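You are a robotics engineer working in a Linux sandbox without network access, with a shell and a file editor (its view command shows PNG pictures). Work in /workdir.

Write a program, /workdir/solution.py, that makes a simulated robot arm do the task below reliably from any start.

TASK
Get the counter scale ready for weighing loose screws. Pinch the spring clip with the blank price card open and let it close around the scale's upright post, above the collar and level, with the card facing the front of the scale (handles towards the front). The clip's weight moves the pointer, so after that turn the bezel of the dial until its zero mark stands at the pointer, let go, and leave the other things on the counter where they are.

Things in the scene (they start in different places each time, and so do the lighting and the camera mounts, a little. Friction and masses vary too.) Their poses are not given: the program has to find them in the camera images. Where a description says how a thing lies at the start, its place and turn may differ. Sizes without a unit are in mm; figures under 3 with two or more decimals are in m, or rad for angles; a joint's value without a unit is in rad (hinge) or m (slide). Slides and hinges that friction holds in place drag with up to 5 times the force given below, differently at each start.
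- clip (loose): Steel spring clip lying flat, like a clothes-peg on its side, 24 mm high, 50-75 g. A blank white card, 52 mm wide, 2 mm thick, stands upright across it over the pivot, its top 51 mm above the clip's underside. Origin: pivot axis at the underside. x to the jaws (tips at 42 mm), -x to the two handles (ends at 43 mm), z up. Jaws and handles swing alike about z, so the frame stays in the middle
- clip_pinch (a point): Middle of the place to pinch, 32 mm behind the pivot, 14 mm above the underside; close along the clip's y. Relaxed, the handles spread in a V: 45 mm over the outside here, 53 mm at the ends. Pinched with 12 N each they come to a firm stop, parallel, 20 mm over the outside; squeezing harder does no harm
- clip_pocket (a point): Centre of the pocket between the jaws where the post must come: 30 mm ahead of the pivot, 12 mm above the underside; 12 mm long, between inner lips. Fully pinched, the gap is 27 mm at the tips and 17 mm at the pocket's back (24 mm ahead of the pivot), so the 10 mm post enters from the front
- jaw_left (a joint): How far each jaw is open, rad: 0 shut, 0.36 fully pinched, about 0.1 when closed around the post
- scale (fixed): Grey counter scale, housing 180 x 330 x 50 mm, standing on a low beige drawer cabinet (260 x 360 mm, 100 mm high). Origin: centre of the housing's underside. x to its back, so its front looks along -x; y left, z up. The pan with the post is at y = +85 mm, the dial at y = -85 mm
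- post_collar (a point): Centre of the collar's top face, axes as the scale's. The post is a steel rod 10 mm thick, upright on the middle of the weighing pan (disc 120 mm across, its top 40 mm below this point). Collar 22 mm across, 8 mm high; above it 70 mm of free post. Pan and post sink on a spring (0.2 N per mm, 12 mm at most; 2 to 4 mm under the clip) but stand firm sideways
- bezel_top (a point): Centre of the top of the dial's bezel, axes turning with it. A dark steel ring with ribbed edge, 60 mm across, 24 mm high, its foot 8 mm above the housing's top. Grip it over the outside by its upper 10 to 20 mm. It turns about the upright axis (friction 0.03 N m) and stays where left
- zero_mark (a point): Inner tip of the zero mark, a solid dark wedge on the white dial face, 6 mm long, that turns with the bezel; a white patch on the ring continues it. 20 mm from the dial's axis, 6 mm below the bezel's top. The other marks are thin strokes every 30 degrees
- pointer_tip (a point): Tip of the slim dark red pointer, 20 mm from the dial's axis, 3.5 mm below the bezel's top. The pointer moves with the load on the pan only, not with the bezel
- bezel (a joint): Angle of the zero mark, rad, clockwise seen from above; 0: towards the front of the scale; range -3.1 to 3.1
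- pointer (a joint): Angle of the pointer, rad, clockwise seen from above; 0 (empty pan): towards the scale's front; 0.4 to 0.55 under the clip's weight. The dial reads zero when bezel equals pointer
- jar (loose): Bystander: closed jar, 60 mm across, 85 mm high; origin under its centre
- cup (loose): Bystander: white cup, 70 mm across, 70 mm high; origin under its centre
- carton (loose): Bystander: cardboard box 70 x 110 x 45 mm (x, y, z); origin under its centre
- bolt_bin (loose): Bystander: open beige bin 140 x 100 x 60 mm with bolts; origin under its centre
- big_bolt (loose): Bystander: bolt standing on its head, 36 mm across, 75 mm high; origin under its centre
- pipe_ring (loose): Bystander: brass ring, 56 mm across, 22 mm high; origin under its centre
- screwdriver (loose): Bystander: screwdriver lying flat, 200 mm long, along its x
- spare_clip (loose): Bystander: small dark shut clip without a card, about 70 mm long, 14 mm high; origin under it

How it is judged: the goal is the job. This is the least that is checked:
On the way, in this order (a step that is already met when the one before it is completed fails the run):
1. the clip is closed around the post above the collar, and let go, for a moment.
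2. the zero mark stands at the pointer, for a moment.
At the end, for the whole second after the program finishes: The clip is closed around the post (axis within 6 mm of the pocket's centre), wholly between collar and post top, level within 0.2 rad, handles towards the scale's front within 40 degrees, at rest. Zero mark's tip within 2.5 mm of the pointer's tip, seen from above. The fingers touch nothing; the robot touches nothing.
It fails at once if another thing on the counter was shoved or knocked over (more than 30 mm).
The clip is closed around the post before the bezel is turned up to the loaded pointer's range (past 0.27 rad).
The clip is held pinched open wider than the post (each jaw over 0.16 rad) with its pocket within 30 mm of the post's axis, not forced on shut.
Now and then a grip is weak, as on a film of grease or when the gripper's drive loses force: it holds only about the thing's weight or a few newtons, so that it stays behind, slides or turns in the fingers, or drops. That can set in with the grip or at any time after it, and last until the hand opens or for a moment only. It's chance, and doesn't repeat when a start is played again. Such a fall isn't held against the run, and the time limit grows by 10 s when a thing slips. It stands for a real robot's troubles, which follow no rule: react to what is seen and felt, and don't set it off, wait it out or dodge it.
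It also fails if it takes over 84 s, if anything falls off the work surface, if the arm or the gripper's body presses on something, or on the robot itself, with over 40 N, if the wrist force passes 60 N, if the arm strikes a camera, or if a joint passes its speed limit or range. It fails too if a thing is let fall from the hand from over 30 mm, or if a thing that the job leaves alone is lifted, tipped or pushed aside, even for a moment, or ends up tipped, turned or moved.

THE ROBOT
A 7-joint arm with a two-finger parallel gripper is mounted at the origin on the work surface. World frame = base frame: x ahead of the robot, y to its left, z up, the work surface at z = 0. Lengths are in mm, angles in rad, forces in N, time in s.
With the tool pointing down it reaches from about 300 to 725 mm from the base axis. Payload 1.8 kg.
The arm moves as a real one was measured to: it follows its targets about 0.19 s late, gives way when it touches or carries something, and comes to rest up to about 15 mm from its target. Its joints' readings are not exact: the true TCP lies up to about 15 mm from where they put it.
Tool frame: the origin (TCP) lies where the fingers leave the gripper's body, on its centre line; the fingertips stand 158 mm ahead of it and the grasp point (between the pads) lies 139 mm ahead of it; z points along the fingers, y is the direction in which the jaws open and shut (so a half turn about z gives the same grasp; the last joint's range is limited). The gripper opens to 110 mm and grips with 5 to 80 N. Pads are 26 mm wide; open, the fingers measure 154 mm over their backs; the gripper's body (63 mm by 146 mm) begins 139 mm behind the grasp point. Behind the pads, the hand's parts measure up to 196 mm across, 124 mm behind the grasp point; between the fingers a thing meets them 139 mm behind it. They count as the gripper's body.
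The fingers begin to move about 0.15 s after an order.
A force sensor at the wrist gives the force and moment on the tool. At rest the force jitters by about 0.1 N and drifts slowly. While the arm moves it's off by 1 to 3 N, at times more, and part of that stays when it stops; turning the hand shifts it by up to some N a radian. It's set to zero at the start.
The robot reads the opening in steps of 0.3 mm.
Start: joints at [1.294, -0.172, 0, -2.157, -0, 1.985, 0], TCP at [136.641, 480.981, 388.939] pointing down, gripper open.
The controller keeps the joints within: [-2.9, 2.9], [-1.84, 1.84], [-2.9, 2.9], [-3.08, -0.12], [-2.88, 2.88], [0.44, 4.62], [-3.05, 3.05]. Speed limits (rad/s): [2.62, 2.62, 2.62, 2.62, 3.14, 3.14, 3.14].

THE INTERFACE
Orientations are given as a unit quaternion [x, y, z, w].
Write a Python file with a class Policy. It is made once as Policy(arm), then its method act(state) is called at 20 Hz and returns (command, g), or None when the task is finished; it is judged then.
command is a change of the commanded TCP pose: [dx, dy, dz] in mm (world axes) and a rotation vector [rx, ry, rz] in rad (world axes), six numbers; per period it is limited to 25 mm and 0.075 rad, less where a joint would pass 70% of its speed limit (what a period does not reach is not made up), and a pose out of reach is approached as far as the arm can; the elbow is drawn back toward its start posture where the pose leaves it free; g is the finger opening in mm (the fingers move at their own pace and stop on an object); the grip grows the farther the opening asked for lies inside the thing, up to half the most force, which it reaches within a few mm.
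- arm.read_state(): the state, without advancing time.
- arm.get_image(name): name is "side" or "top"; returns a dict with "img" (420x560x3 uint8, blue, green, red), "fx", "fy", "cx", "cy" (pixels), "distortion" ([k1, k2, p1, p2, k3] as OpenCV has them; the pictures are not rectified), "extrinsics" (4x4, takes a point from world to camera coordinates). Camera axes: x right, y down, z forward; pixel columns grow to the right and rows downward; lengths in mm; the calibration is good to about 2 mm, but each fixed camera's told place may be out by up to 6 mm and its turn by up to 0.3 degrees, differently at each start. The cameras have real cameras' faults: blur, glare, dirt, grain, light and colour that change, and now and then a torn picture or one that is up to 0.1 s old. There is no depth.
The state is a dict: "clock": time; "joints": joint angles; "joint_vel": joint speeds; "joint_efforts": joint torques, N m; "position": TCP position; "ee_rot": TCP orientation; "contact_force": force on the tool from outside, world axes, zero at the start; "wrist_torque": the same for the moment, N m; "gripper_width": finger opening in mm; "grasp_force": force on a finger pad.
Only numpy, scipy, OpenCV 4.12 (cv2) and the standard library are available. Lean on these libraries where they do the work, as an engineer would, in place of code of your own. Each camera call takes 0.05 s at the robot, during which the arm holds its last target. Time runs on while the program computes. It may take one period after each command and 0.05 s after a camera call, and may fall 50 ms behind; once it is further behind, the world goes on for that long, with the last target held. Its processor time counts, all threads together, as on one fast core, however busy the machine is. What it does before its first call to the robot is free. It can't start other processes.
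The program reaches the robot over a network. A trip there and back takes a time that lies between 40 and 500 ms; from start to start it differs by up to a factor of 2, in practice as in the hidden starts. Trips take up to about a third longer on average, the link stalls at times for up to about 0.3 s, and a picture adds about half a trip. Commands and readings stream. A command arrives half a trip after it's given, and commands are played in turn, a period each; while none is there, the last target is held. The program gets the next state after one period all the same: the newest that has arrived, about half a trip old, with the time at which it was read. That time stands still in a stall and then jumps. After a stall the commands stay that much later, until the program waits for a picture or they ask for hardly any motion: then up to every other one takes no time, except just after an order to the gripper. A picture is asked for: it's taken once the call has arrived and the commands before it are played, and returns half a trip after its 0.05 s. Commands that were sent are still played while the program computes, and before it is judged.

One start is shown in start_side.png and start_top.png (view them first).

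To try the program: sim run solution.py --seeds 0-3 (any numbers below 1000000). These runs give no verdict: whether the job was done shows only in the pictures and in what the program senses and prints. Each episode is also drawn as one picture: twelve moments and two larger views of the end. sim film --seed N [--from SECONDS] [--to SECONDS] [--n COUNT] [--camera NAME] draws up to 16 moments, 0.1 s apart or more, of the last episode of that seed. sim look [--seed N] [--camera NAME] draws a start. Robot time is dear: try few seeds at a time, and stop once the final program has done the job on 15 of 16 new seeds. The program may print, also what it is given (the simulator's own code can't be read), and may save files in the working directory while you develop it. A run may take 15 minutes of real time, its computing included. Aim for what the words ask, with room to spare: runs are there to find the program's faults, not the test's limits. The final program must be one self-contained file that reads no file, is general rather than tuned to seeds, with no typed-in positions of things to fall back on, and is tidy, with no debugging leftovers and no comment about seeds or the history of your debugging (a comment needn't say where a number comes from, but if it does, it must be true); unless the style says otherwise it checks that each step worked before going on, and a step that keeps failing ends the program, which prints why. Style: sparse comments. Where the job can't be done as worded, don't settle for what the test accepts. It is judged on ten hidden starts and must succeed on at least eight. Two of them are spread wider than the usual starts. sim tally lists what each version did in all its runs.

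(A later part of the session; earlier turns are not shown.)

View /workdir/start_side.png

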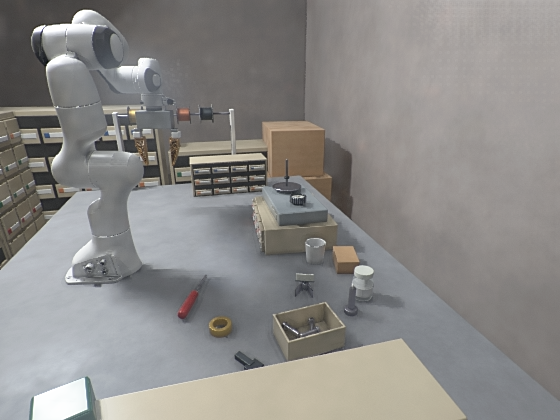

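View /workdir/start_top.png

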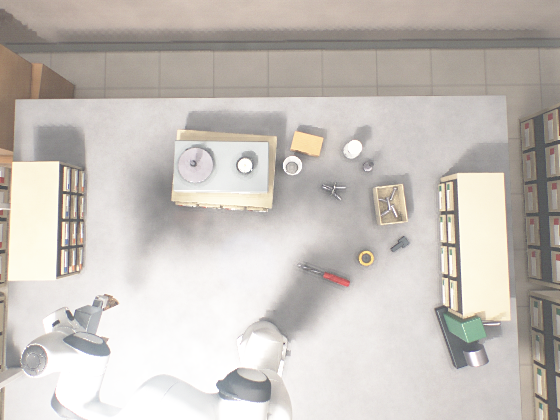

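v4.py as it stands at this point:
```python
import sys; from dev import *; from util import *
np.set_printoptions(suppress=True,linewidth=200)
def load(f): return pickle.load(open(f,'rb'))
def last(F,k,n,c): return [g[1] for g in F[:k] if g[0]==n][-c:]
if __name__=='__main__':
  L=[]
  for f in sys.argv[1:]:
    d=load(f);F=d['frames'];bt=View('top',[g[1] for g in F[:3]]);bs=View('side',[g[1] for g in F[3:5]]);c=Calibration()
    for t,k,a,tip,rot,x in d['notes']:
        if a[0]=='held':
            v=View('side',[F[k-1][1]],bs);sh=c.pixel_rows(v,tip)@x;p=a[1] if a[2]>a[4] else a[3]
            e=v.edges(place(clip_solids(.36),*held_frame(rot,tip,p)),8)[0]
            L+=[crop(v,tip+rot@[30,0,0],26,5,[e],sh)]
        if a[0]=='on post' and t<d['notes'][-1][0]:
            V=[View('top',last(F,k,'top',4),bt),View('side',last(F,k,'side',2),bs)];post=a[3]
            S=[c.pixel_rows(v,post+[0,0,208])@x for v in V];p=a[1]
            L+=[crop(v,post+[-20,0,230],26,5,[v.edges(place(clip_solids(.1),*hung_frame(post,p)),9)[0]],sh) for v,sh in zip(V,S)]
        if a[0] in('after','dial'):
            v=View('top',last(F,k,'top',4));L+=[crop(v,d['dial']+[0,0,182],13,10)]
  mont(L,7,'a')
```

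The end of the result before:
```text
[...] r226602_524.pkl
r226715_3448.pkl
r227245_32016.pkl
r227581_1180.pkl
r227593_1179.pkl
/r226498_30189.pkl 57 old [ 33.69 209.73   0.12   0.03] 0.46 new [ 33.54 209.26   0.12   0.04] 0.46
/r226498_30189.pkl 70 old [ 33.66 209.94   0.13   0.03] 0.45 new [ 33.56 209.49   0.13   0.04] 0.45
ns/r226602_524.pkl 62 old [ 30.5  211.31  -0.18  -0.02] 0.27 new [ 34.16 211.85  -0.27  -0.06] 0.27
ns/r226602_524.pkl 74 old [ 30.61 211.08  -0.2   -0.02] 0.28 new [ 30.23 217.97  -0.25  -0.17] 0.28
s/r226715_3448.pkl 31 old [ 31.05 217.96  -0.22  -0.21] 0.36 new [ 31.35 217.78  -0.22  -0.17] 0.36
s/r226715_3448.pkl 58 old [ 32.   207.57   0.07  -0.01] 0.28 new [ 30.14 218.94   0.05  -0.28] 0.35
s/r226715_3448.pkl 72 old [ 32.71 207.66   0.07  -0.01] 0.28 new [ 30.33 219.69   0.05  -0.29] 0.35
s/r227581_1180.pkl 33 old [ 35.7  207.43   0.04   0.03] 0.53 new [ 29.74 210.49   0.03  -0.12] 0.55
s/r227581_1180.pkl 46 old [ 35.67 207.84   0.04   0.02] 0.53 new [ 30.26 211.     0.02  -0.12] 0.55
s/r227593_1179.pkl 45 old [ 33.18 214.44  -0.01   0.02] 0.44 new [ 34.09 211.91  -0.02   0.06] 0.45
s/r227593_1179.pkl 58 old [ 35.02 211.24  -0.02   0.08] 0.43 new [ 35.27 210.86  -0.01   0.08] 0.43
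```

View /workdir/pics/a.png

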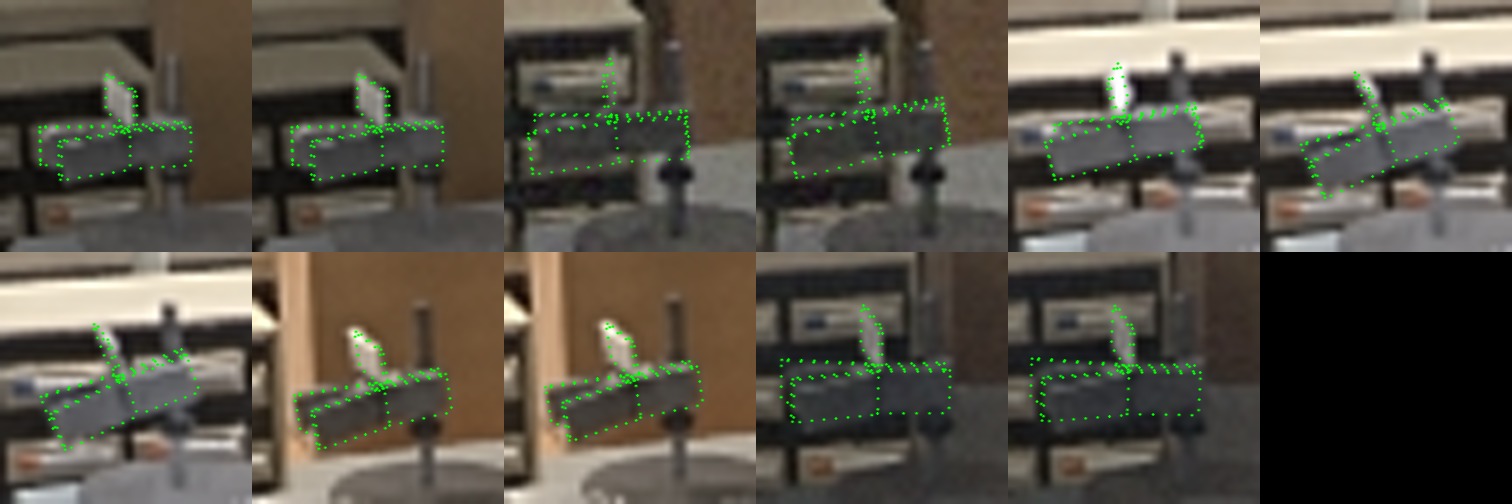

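```bash
cd /workdir && cat > t26.py <<'E'
from v4 import *
from multiprocessing import Pool
def go(f):
    d=load(f);F=d['frames']
    top=View('top',[g[1] for g in F[:3]]);side=View('side',[g[1] for g in F[3:5] if g[0]=='side'])
    p=Base(None);it=iter([top,side]);p.view=lambda *a:next(it);p.now=0;p.say=lambda t:0
    try:p.survey()
    except Exception as e: return []
    out=[];N=[n for n in d['notes'] if n[2][0]=='on post']
    for n in N[:1]+N[1:][-1:]:
        k=n[1];V=[View('top',last(F,k,'top',4),top),View('side',last(F,k,'side',2),side)];post=p.cal.point(p.post)
        S=[p.camera_shift(v,post+[0,0,208]) for v in V]
        q,s=fit_hung_clip(V,S,post,p.yaw)
        if s<.15: continue
        v,sh=V[1],S[1]
        im=crop(v,post+[-25,0,230],17,6,[v.edges(place(clip_solids(.1),*hung_frame(post,q)),16)[0]],sh)
        cv2.putText(im,'%s %.2f'%(f.split('/')[1][1:7],q[3]),(2,14),0,.5,(0,255,255))
        H=[np.round(m[2][1],2).tolist() for m in d['notes'] if m[2][0]=='held' and m[1]<=k][-1:]
        out.append((f+' %.0f %s %.2f held %s'%(n[0],q.round(2),s,H),im))
    return out
with Pool(4) as P: R=sum(P.map(go,sys.argv[1:]),[])
for r in R:print(r[0])
mont([r[1] for r in R],8,'a')
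E
python3 t26.py old/*.pkl
```

View /workdir/pics/a.png

```text
old/r223527_11872.pkl 31 [ 30.67 212.9   -0.23  -0.12] 0.31 held [[34.34, -1.46, 0.11]]
old/r223695_13712.pkl 33 [ 30.85 212.57  -0.12  -0.1 ] 0.35 held [[34.86, -2.19, 0.01]]
old/r223731_15775.pkl 36 [ 36.45 213.85  -0.12  -0.  ] 0.38 held [[35.97, -6.71, -0.0]]
old/r224017_21475.pkl 33 [ 29.58 207.99  -0.1   -0.15] 0.43 held [[28.75, 0.25, 0.05]]
old/r224017_21475.pkl 45 [ 30.56 207.84  -0.1   -0.15] 0.42 held [[28.75, 0.25, 0.05]]
old/r224109_23408.pkl 33 [ 33.01 207.68  -0.18  -0.08] 0.41 held [[34.75, -5.0, 0.0]]
old/r224109_23408.pkl 47 [ 32.79 207.15  -0.19  -0.08] 0.42 held [[34.75, -5.0, 0.0]]
old/r224114_23407.pkl 33 [ 32.61 219.63  -0.02  -0.1 ] 0.45 held [[38.5, -0.5, 0.1]]
old/r224114_23407.pkl 48 [ 32.72 219.87  -0.02  -0.11] 0.45 held [[38.5, -0.5, 0.1]]
old/r224302_27187.pkl 34 [ 30.62 212.07  -0.16  -0.06] 0.48 held [[36.25, 1.75, 0.05]]
old/r224419_29089.pkl 33 [ 33.23 211.9   -0.16  -0.1 ] 0.55 held [[37.0, -3.5, 0.05]]
old/r224419_29089.pkl 46 [ 33.26 212.82  -0.16  -0.1 ] 0.55 held [[37.0, -3.5, 0.05]]
old/r224420_29094.pkl 33 [ 30.09 209.33  -0.02  -0.04] 0.42 held [[34.75, -0.5, 0.1]]
old/r224420_29094.pkl 47 [ 30.2  209.27  -0.02  -0.03] 0.42 held [[34.75, -0.5, 0.1]]
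old/r224421_29090.pkl 33 [ 31.94 211.48  -0.09   0.06] 0.44 held [[38.5, -0.5, 0.1]]
old/r224421_29090.pkl 45 [ 31.91 211.78  -0.09   0.05] 0.44 held [[38.5, -0.5, 0.1]]
old/r224440_29088.pkl 32 [ 32.55 216.41   0.15   0.02] 0.40 held [[35.5, -2.0, 0.1]]
old/r224440_29088.pkl 57 [ 33.31 215.23   0.16   0.05] 0.41 held [[35.5, -2.0, 0.1]]
old/r224492_2036.pkl 33 [ 30.13 217.19  -0.12  -0.01] 0.36 held [[36.25, -2.75, 0.05]]
old/r224492_2036.pkl 47 [ 30.09 211.09  -0.15   0.  ] 0.33 held [[36.25, -2.75, 0.05]]
old/r224493_2039.pkl 33 [ 30.76 206.28  -0.07  -0.  ] 0.44 held [[33.25, 1.75, 0.05]]
old/r224493_2039.pkl 47 [ 30.65 206.19  -0.08  -0.  ] 0.44 held [[33.25, 1.75, 0.05]]
old/r224497_2044.pkl 35 [ 30.   213.32  -0.03  -0.  ] 0.33 held [[37.75, -2.75, 0.0]]
old/r224497_2044.pkl 50 [ 31.41 216.89  -0.     0.01] 0.27 held [[37.75, -2.75, 0.0]]
old/r224517_3720.pkl 37 [ 35.97 208.69  -0.04   0.09] 0.32 held [[36.25, 1.75, 0.05]]
old/r224517_3720.pkl 51 [ 36.65 208.64  -0.04   0.1 ] 0.32 held [[36.25, 1.75, 0.05]]
old/r224849_12740.pkl 83 [ 31.85 220.12   0.05  -0.02] 0.44 held [[37.0, -1.25, 0.0]]
old/r224955_15444.pkl 70 [ 31.79 217.22  -0.03  -0.05] 0.36 held [[39.25, 1.0, 0.0]]
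old/r225136_20015.pkl 77 [ 30.06 216.25  -0.21  -0.01] 0.63 held [[36.25, -2.0, 0.05]]
old/r225388_25222.pkl 36 [ 31.   220.17   0.11  -0.08] 0.40 held [[32.5, -2.75, 0.0]]
old/r225388_25222.pkl 61 [ 30.97 220.37   0.11  -0.08] 0.39 held [[32.5, -2.75, 0.0]]
```

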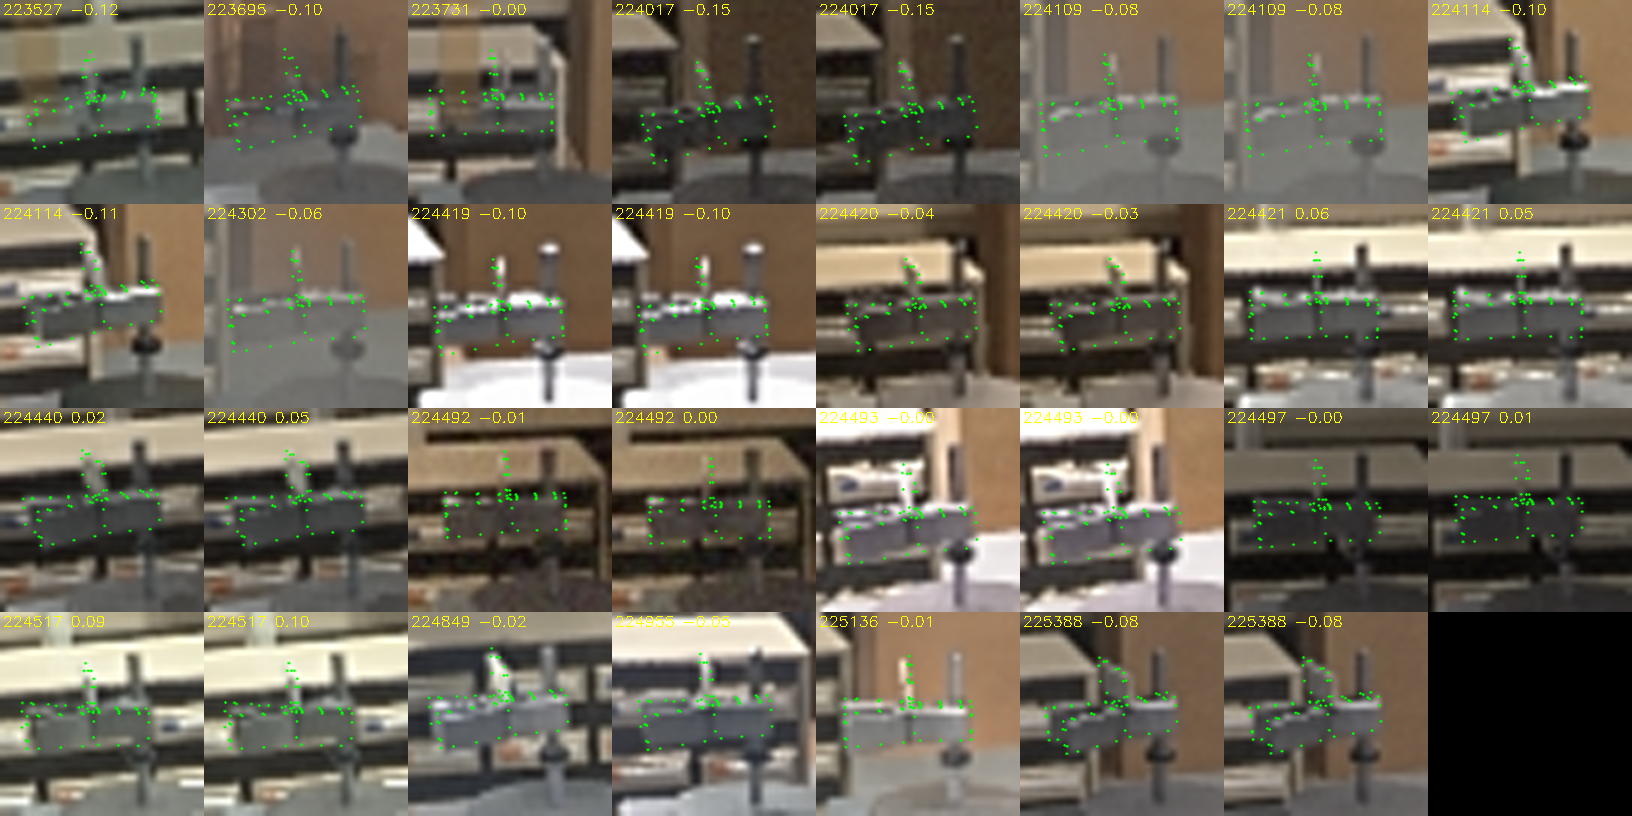

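```bash
cd /workdir && cat > t27.py <<'E'
from v4 import *
for f in sys.argv[1:]:
    d=load(f);t1=[n[0] for n in d['notes'] if n[2][0]=='in'][-1];print(f)
    for st,pose,tip,b,op in d['log']:
        if t1<=st['clock']<t1+2.4: print('%.2f cmd %.1f w %.1f g %.2f'%(st['clock'],op,st['gripper_width'],st['grasp_force']),np.round(st['contact_force'],2),np.round(np.array(st['wrist_torque'])*1000),(tip-pose[:3]).round(1))
E
python3 t27.py runs/r227581_1180.pkl runs/r226715_3448.pkl; sim film --seed 202 --from 27.9 --to 30.9 --n 16 --camera side
```

```text
runs/r227581_1180.pkl
27.73 cmd 16.3 w 16.3 g 39.93 [ 0.29 -0.05 -0.77] [22. 26. -2.] [-0.3  1.  -0.1]
28.07 cmd 17.9 w 16.3 g 39.93 [ 0.58  0.24 -0.87] [18. 22.  5.] [-0.1  0.8 -0. ]
28.13 cmd 19.5 w 16.3 g 39.93 [ 0.56  0.05 -0.82] [16. 24.  9.] [-0.1  0.7 -0. ]
28.18 cmd 21.1 w 16.3 g 39.93 [ 0.51  0.02 -0.69] [22. 19.  6.] [-0.1  0.7 -0. ]
28.23 cmd 22.7 w 16.3 g 39.93 [ 0.57 -0.02 -0.69] [24. 20.  1.] [-0.1  0.7 -0. ]
28.27 cmd 24.3 w 16.3 g 39.93 [ 0.46  0.11 -0.71] [20. 21.  8.] [-0.1  0.7 -0. ]
28.32 cmd 25.9 w 17.1 g 26.24 [ 0.61  0.03 -0.85] [19. 25.  5.] [-0.1  0.7 -0. ]
28.38 cmd 27.5 w 18.5 g 11.31 [ 0.54  0.   -0.77] [-14.  20.  -1.] [-0.1  0.8 -0. ]
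28.43 cmd 29.1 w 20.1 g 9.61 [ 0.48 -0.   -0.77] [19. 24.  6.] [-0.1  0.7 -0.1]
28.48 cmd 30.7 w 20.9 g 9.07 [ 0.55 -0.02 -0.88] [19. 15.  3.] [-0.1  0.7 -0.1]
28.53 cmd 32.3 w 22.8 g 8.27 [ 0.6   0.12 -0.94] [23. 19.  5.] [-0.1  0.8 -0.1]
28.58 cmd 33.9 w 24.5 g 7.67 [ 0.46 -0.02 -0.71] [20. 24. 10.] [-0.1  0.8 -0.1]
28.62 cmd 35.5 w 25.3 g 7.44 [ 0.31  0.02 -0.84] [ 1. 34. -3.] [-0.1  0.8 -0.1]
28.68 cmd 37.1 w 27.5 g 6.77 [ 0.29 -0.22 -0.6 ] [-45.  58.  -8.] [-0.1  0.6 -0.1]
28.73 cmd 38.7 w 29.1 g 6.41 [ 0.5  -0.32 -0.84] [-52.  69.  -6.] [-0.2  0.5 -0.1]
28.78 cmd 40.3 w 30.7 g 6.09 [ 0.2  -0.04 -0.63] [-55.  80.  -9.] [-0.2  0.4 -0.2]
28.82 cmd 41.9 w 31.6 g 5.96 [ 0.55 -0.04 -0.92] [-46.  77.  -5.] [-0.3  0.3 -0.2]
28.88 cmd 43.5 w 34.0 g 5.44 [ 0.38 -0.31 -0.86] [-55.  80.  -5.] [-0.3  0.2 -0.2]
28.92 cmd 45.1 w 34.8 g 5.24 [ 0.63 -0.42 -0.54] [-128.   43.  -22.] [-0.3  0.2 -0.2]
28.98 cmd 46.5 w 36.7 g 4.74 [ 0.66 -0.62 -0.38] [-187.    7.  -31.] [-0.2 -0.1 -0.2]
29.03 cmd 46.5 w 38.6 g 4.35 [ 0.62 -0.61 -0.53] [-232.    4.  -42.] [-0.  -0.4 -0.2]
29.08 cmd 46.5 w 40.3 g 4.03 [ 0.61 -0.81 -0.56] [-256.   -3.  -44.] [ 0.1 -0.8 -0.2]
29.13 cmd 46.5 w 41.6 g 1.96 [ 0.7  -0.7  -0.92] [-147.   12.  -26.] [ 0.3 -1.1 -0.2]
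29.18 cmd 46.5 w 43.2 g 0.34 [ 0.47 -0.32 -0.7 ] [-42.  -1.   2.] [ 0.3 -1.2 -0.2]
29.23 cmd 46.5 w 44.6 g 0.00 [ 0.56 -0.1  -0.23] [10. -3.  3.] [ 0.3 -0.8 -0. ]
29.28 cmd 46.5 w 46.0 g 0.00 [ 0.56 -0.1  -0.08] [24.  1.  2.] [ 0.3 -0.3  0.3]
29.32 cmd 46.5 w 46.2 g 0.00 [ 0.58 -0.01 -0.08] [28. -0.  8.] [0.4 0.  0.5]
29.38 cmd 64.0 w 46.5 g 0.00 [ 0.6  -0.04 -0.1 ] [35.  2.  9.] [0.4 0.6 0.8]
29.43 cmd 64.0 w 46.5 g 0.00 [ 0.35 -0.   -0.33] [34. 10. 13.] [0.4 1.  1. ]
29.48 cmd 64.0 w 46.5 g 0.00 [ 0.37  0.1  -0.13] [29.  6.  4.] [0.4 1.2 1.1]
29.53 cmd 64.0 w 46.5 g 0.00 [ 0.39 -0.05 -0.27] [25.  7. 10.] [0.4 1.3 1.1]
29.58 cmd 64.0 w 46.5 g 0.00 [ 0.34  0.01 -0.28] [24. 10.  3.] [0.4 1.3 1.2]
29.63 cmd 64.0 w 47.1 g 0.00 [ 0.36  0.23 -0.13] [21.  6.  4.] [0.4 1.2 1.1]
29.68 cmd 64.0 w 56.6 g 0.00 [ 0.37  0.07 -0.  ] [17.  6.  5.] [0.5 1.2 1.1]
29.73 cmd 64.0 w 61.5 g 0.00 [ 0.22  0.19 -0.17] [18.  3.  7.] [0.5 1.1 1.1]
29.77 cmd 64.0 w 62.8 g 0.00 [ 0.3   0.16 -0.14] [20.  6.  2.] [0.5 1.1 1.1]
29.83 cmd 64.0 w 63.6 g 0.00 [ 0.37 -0.06  0.01] [17. -0.  9.] [0.5 1.  1.1]
29.88 cmd 64.0 w 63.9 g 0.00 [ 0.58  0.11 -0.08] [18.  2.  6.] [0.5 1.  1.1]
29.93 cmd 64.0 w 63.9 g 0.00 [ 0.4   0.01 -0.01] [16. -4.  6.] [0.6 1.  0.8]
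29.98 cmd 64.0 w 63.9 g 0.00 [ 0.31  0.23 -0.12] [27.  1.  8.] [ 1.1  1.  -0.6]
30.02 cmd 64.0 w 63.9 g 0.00 [ 0.38  0.01 -0.08] [17.  2.  4.] [ 2.1  1.1 -4. ]
30.07 cmd 64.0 w 63.9 g 0.00 [ 0.29  0.01 -0.03] [20.  7.  8.] [ 3.8  1.3 -9.5]
runs/r226715_3448.pkl
53.21 cmd 16.6 w 16.6 g 39.97 [-0.32  0.6  -0.07] [49. 12. 16.] [1.5 1.3 0.3]
53.74 cmd 18.2 w 16.6 g 39.97 [-0.16  0.69 -0.26] [48.  3. 13.] [1.5 1.3 0.3]
53.79 cmd 19.8 w 16.6 g 39.97 [-0.23  0.6  -0.09] [47.  5. 12.] [1.5 1.3 0.3]
53.84 cmd 21.4 w 16.6 g 39.97 [-0.18  0.46 -0.18] [54.  8. 14.] [1.5 1.3 0.3]
53.89 cmd 23.0 w 16.6 g 39.97 [-0.14  0.54 -0.22] [51.  5. 17.] [1.5 1.3 0.3]
53.94 cmd 24.6 w 16.6 g 39.97 [-0.2   0.47 -0.39] [55.  1. 23.] [1.5 1.3 0.3]
53.99 cmd 26.2 w 17.7 g 19.41 [-0.21  0.69 -0.14] [60.  5. 15.] [1.5 1.3 0.3]
54.04 cmd 27.8 w 18.8 g 11.35 [-0.23  0.54 -0.21] [54.  2. 17.] [1.5 1.3 0.3]
54.09 cmd 29.4 w 20.4 g 10.22 [-0.03  0.45 -0.14] [58.  3. 17.] [1.5 1.3 0.3]
54.13 cmd 31.0 w 21.5 g 9.27 [-0.21  0.41 -0.25] [54. -0. 16.] [1.5 1.3 0.4]
54.19 cmd 32.6 w 23.4 g 8.27 [-0.09  0.65 -0.16] [51. 15. 16.] [1.5 1.3 0.4]
54.23 cmd 34.2 w 24.2 g 7.82 [-0.17  0.35 -0.2 ] [ 9. 23. 13.] [1.5 1.3 0.4]
54.29 cmd 35.8 w 26.4 g 7.15 [-0.39  0.08 -0.19] [-93.  80.  -7.] [1.6 1.2 0.4]
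54.34 cmd 37.4 w 28.0 g 6.71 [-0.28  0.17 -0.17] [-114.   95.   -6.] [1.7 1.  0.4]
54.39 cmd 39.0 w 29.6 g 6.31 [-0.3  -0.25 -0.48] [-163.  118.  -11.] [1.8 0.9 0.4]
54.43 cmd 40.6 w 30.7 g 6.04 [-0.27 -0.29 -0.15] [-155.  111.  -18.] [1.9 0.7 0.4]
54.49 cmd 42.2 w 32.6 g 5.66 [-0.51 -0.29 -0.16] [-161.  137.  -14.] [1.9 0.6 0.4]
54.54 cmd 43.8 w 34.0 g 5.38 [-0.55 -0.04 -0.19] [-131.  129.  -12.] [1.9 0.5 0.4]
54.59 cmd 45.4 w 35.6 g 5.09 [-0.36  0.31 -0.26] [-82. 116.  -7.] [1.9 0.6 0.4]
54.64 cmd 46.5 w 37.0 g 4.61 [-0.16 -0.03 -0.44] [-154.   28.  -24.] [1.8 0.6 0.4]
54.65 cmd 46.5 w 37.3 g 4.53 [-0.02 -0.06 -0.31] [-208.   20.  -27.] [1.8 0.6 0.4]
54.74 cmd 46.5 w 40.3 g 1.96 [-0.37 -0.   -0.45] [-127.   76.   -3.] [2.2 0.1 0.4]
54.78 cmd 46.5 w 41.3 g 0.54 [ 0.03  0.37 -0.18] [ -5. -37.  12.] [2.2 0.1 0.4]
54.83 cmd 46.5 w 43.0 g 0.00 [-0.06  0.31  0.02] [33. -4. 20.] [2.2 0.2 0.4]
54.89 cmd 46.5 w 44.6 g 0.00 [-0.2   0.38  0.13] [ 67. -23.  15.] [2.  0.4 0.4]
54.93 cmd 46.5 w 45.7 g 0.00 [0.16 0.44 0.06] [ 66. -18.  14.] [1.9 0.6 0.4]
54.98 cmd 46.5 w 46.2 g 0.00 [-0.14  0.35  0.33] [ 67. -10.  13.] [1.7 0.7 0.4]
55.04 cmd 46.5 w 46.5 g 0.00 [-0.06  0.62  0.12] [52.  5.  8.] [1.6 0.9 0.4]
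55.09 cmd 64.0 w 46.5 g 0.00 [-0.29  0.39  0.08] [51. -3. 13.] [1.5 1.  0.4]
55.13 cmd 64.0 w 46.5 g 0.00 [-0.04  0.65  0.29] [51. -5. 15.] [1.5 1.1 0.4]
55.17 cmd 64.0 w 46.5 g 0.00 [-0.   0.6  0.2] [55.  1. 15.] [1.4 1.1 0.4]
55.24 cmd 64.0 w 46.5 g 0.00 [-0.17  0.71  0.28] [ 58. -10.  17.] [1.4 1.1 0.5]
55.27 cmd 64.0 w 46.5 g 0.00 [-0.16  0.55  0.32] [ 57. -14.  14.] [1.4 1.1 0.5]
55.34 cmd 64.0 w 46.5 g 0.00 [-0.02  0.49  0.19] [ 51. -10.  10.] [1.4 1.1 0.5]
55.39 cmd 64.0 w 54.9 g 0.00 [-0.1   0.6   0.27] [ 56. -10.  10.] [1.5 1.1 0.5]
55.43 cmd 64.0 w 60.4 g 0.00 [0.06 0.59 0.3 ] [ 53. -10.  14.] [1.5 1.1 0.5]
55.48 cmd 64.0 w 62.8 g 0.00 [-0.12  0.61  0.02] [51. -6. 14.] [1.5 1.1 0.5]
55.53 cmd 64.0 w 63.6 g 0.00 [0.02 0.79 0.46] [ 56. -15.  13.] [1.5 1.1 0.5]
55.58 cmd 64.0 w 63.9 g 0.00 [-0.06  0.77  0.15] [ 59. -12.  10.] [1.5 1.1 0.5]
picture: /workdir/pics/part_3_202.png
```

View /workdir/pics/part_3_202.png

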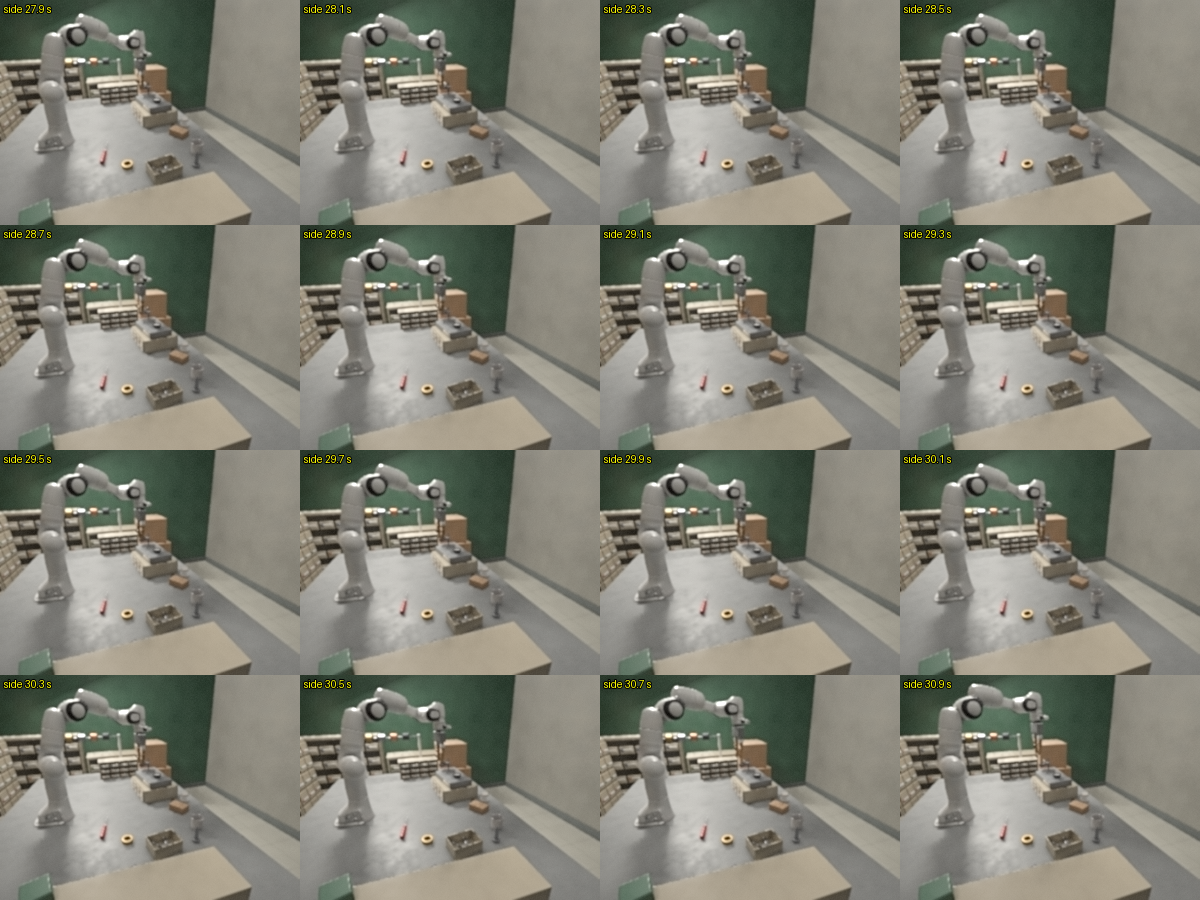

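```bash
cd /workdir && cat > exp1.py <<'E'

Rec0=Policy
class Policy(Rec0):
    def snap(s):
        s.view('side',2); s.debug('snap',s.width,s.state['grasp_force'])
    def ease(s,o):
        s.snap()
        for w in (23,29,34,39,o):
            yield from Rec0.ease(s,w); s.snap()
    def park(s,*a,**k):
        yield from s.wait(.3); s.snap()
        yield from Rec0.park(s,*a,**k); s.snap()
    def zero_dial(s,top):
        raise Stop('exp'); yield
E
cat dev.py exp1.py > e1.py; sim run e1.py --seeds 202,204 | grep -E "snap|runs|post|held"
cat > t28.py <<'E'
from v4 import *
L=[]
for f in sys.argv[1:]:
    d=load(f);F=d['frames'];c=Calibration();post=[n for n in d['notes'] if n[2][0]=='on post'][0][2][3]
    for t,k,a,tip,rot,x in d['notes']:
        if a[0]=='snap':
            v=View('side',last(F,k,'side',2));im=crop(v,post+[-25,0,232],20,9,[],c.pixel_rows(v,post+[0,0,208])@x)
            im=cv2.convertScaleAbs(im,alpha=130/im.mean())
            for y in range(0,360,45): cv2.line(im,(0,y),(360,y),(0,160,0),1)
            cv2.putText(im,'%.0f'%a[1],(2,20),0,.7,(0,0,255),2);L.append(im)
mont(L,4,'a')
E
python3 t28.py $(ls -t runs/*.pkl | head -2)
```

View /workdir/pics/a.png

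```text
     20.7 held [35.5, 1.75, 0.1] 0.694 [33.25, 4.0, 0.2] 0.525
     25.5 held [35.5, 1.0, 0.1] 0.575 [32.5, 3.25, 0.2] 0.475
     27.9 held [35.5, 0.25, 0.1] 0.591 [32.5, 3.25, 0.2] 0.521
     28.3 snap 16.32 39.919
     29.3 snap 23.12 8.256
     30.2 snap 29.104 6.506
     31.1 snap 34.0 5.519
     32.0 snap 39.168 4.457
     33.2 snap 46.512 0.0
     35.1 snap 63.92 0.0
     36.5 snap 63.92 0.0
     37.6 on post [29.83, 212.14, 0.02, -0.15] 0.533 [646.81, 276.28, -0.07] -0.071
     37.6 s  clip on the post: pivot 29.8 mm from it, underside at 212 mm, turned -0.07, drooping -0.15
    runs/r227787_5579.pkl [ 0.0044 -0.0004  0.0018 -0.0063  0.0088 -0.0109 -0.    ]
     20.1 held [37.0, -0.5, 0.05] 0.522 [32.5, 4.0, 0.2] 0.356
     24.6 held [36.25, 1.0, 0.1] 0.312 [34.75, 1.0, 0.2] 0.2
     27.7 held [35.5, -2.0, 0.05] 0.262 [34.0, 1.0, 0.2] 0.172
     28.1 snap 16.32 39.978
     29.1 snap 23.12 8.106
     30.2 snap 29.104 6.516
     31.2 snap 34.0 5.55
     32.1 snap 39.168 4.632
     33.2 snap 46.512 0.003
     35.2 snap 63.92 0.0
     36.6 snap 63.92 0.0
     37.6 on post [35.94, 208.79, -0.12, -0.04] 0.309 [571.04, 380.51, 0.32] 0.0
     37.6 s  clip on the post: pivot 35.9 mm from it, underside at 209 mm, turned 0.00, drooping -0.04
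    runs/r227788_5578.pkl [ 0.0037 -0.0007  0.0014 -0.0056  0.0089 -0.0106  0.    ]
```

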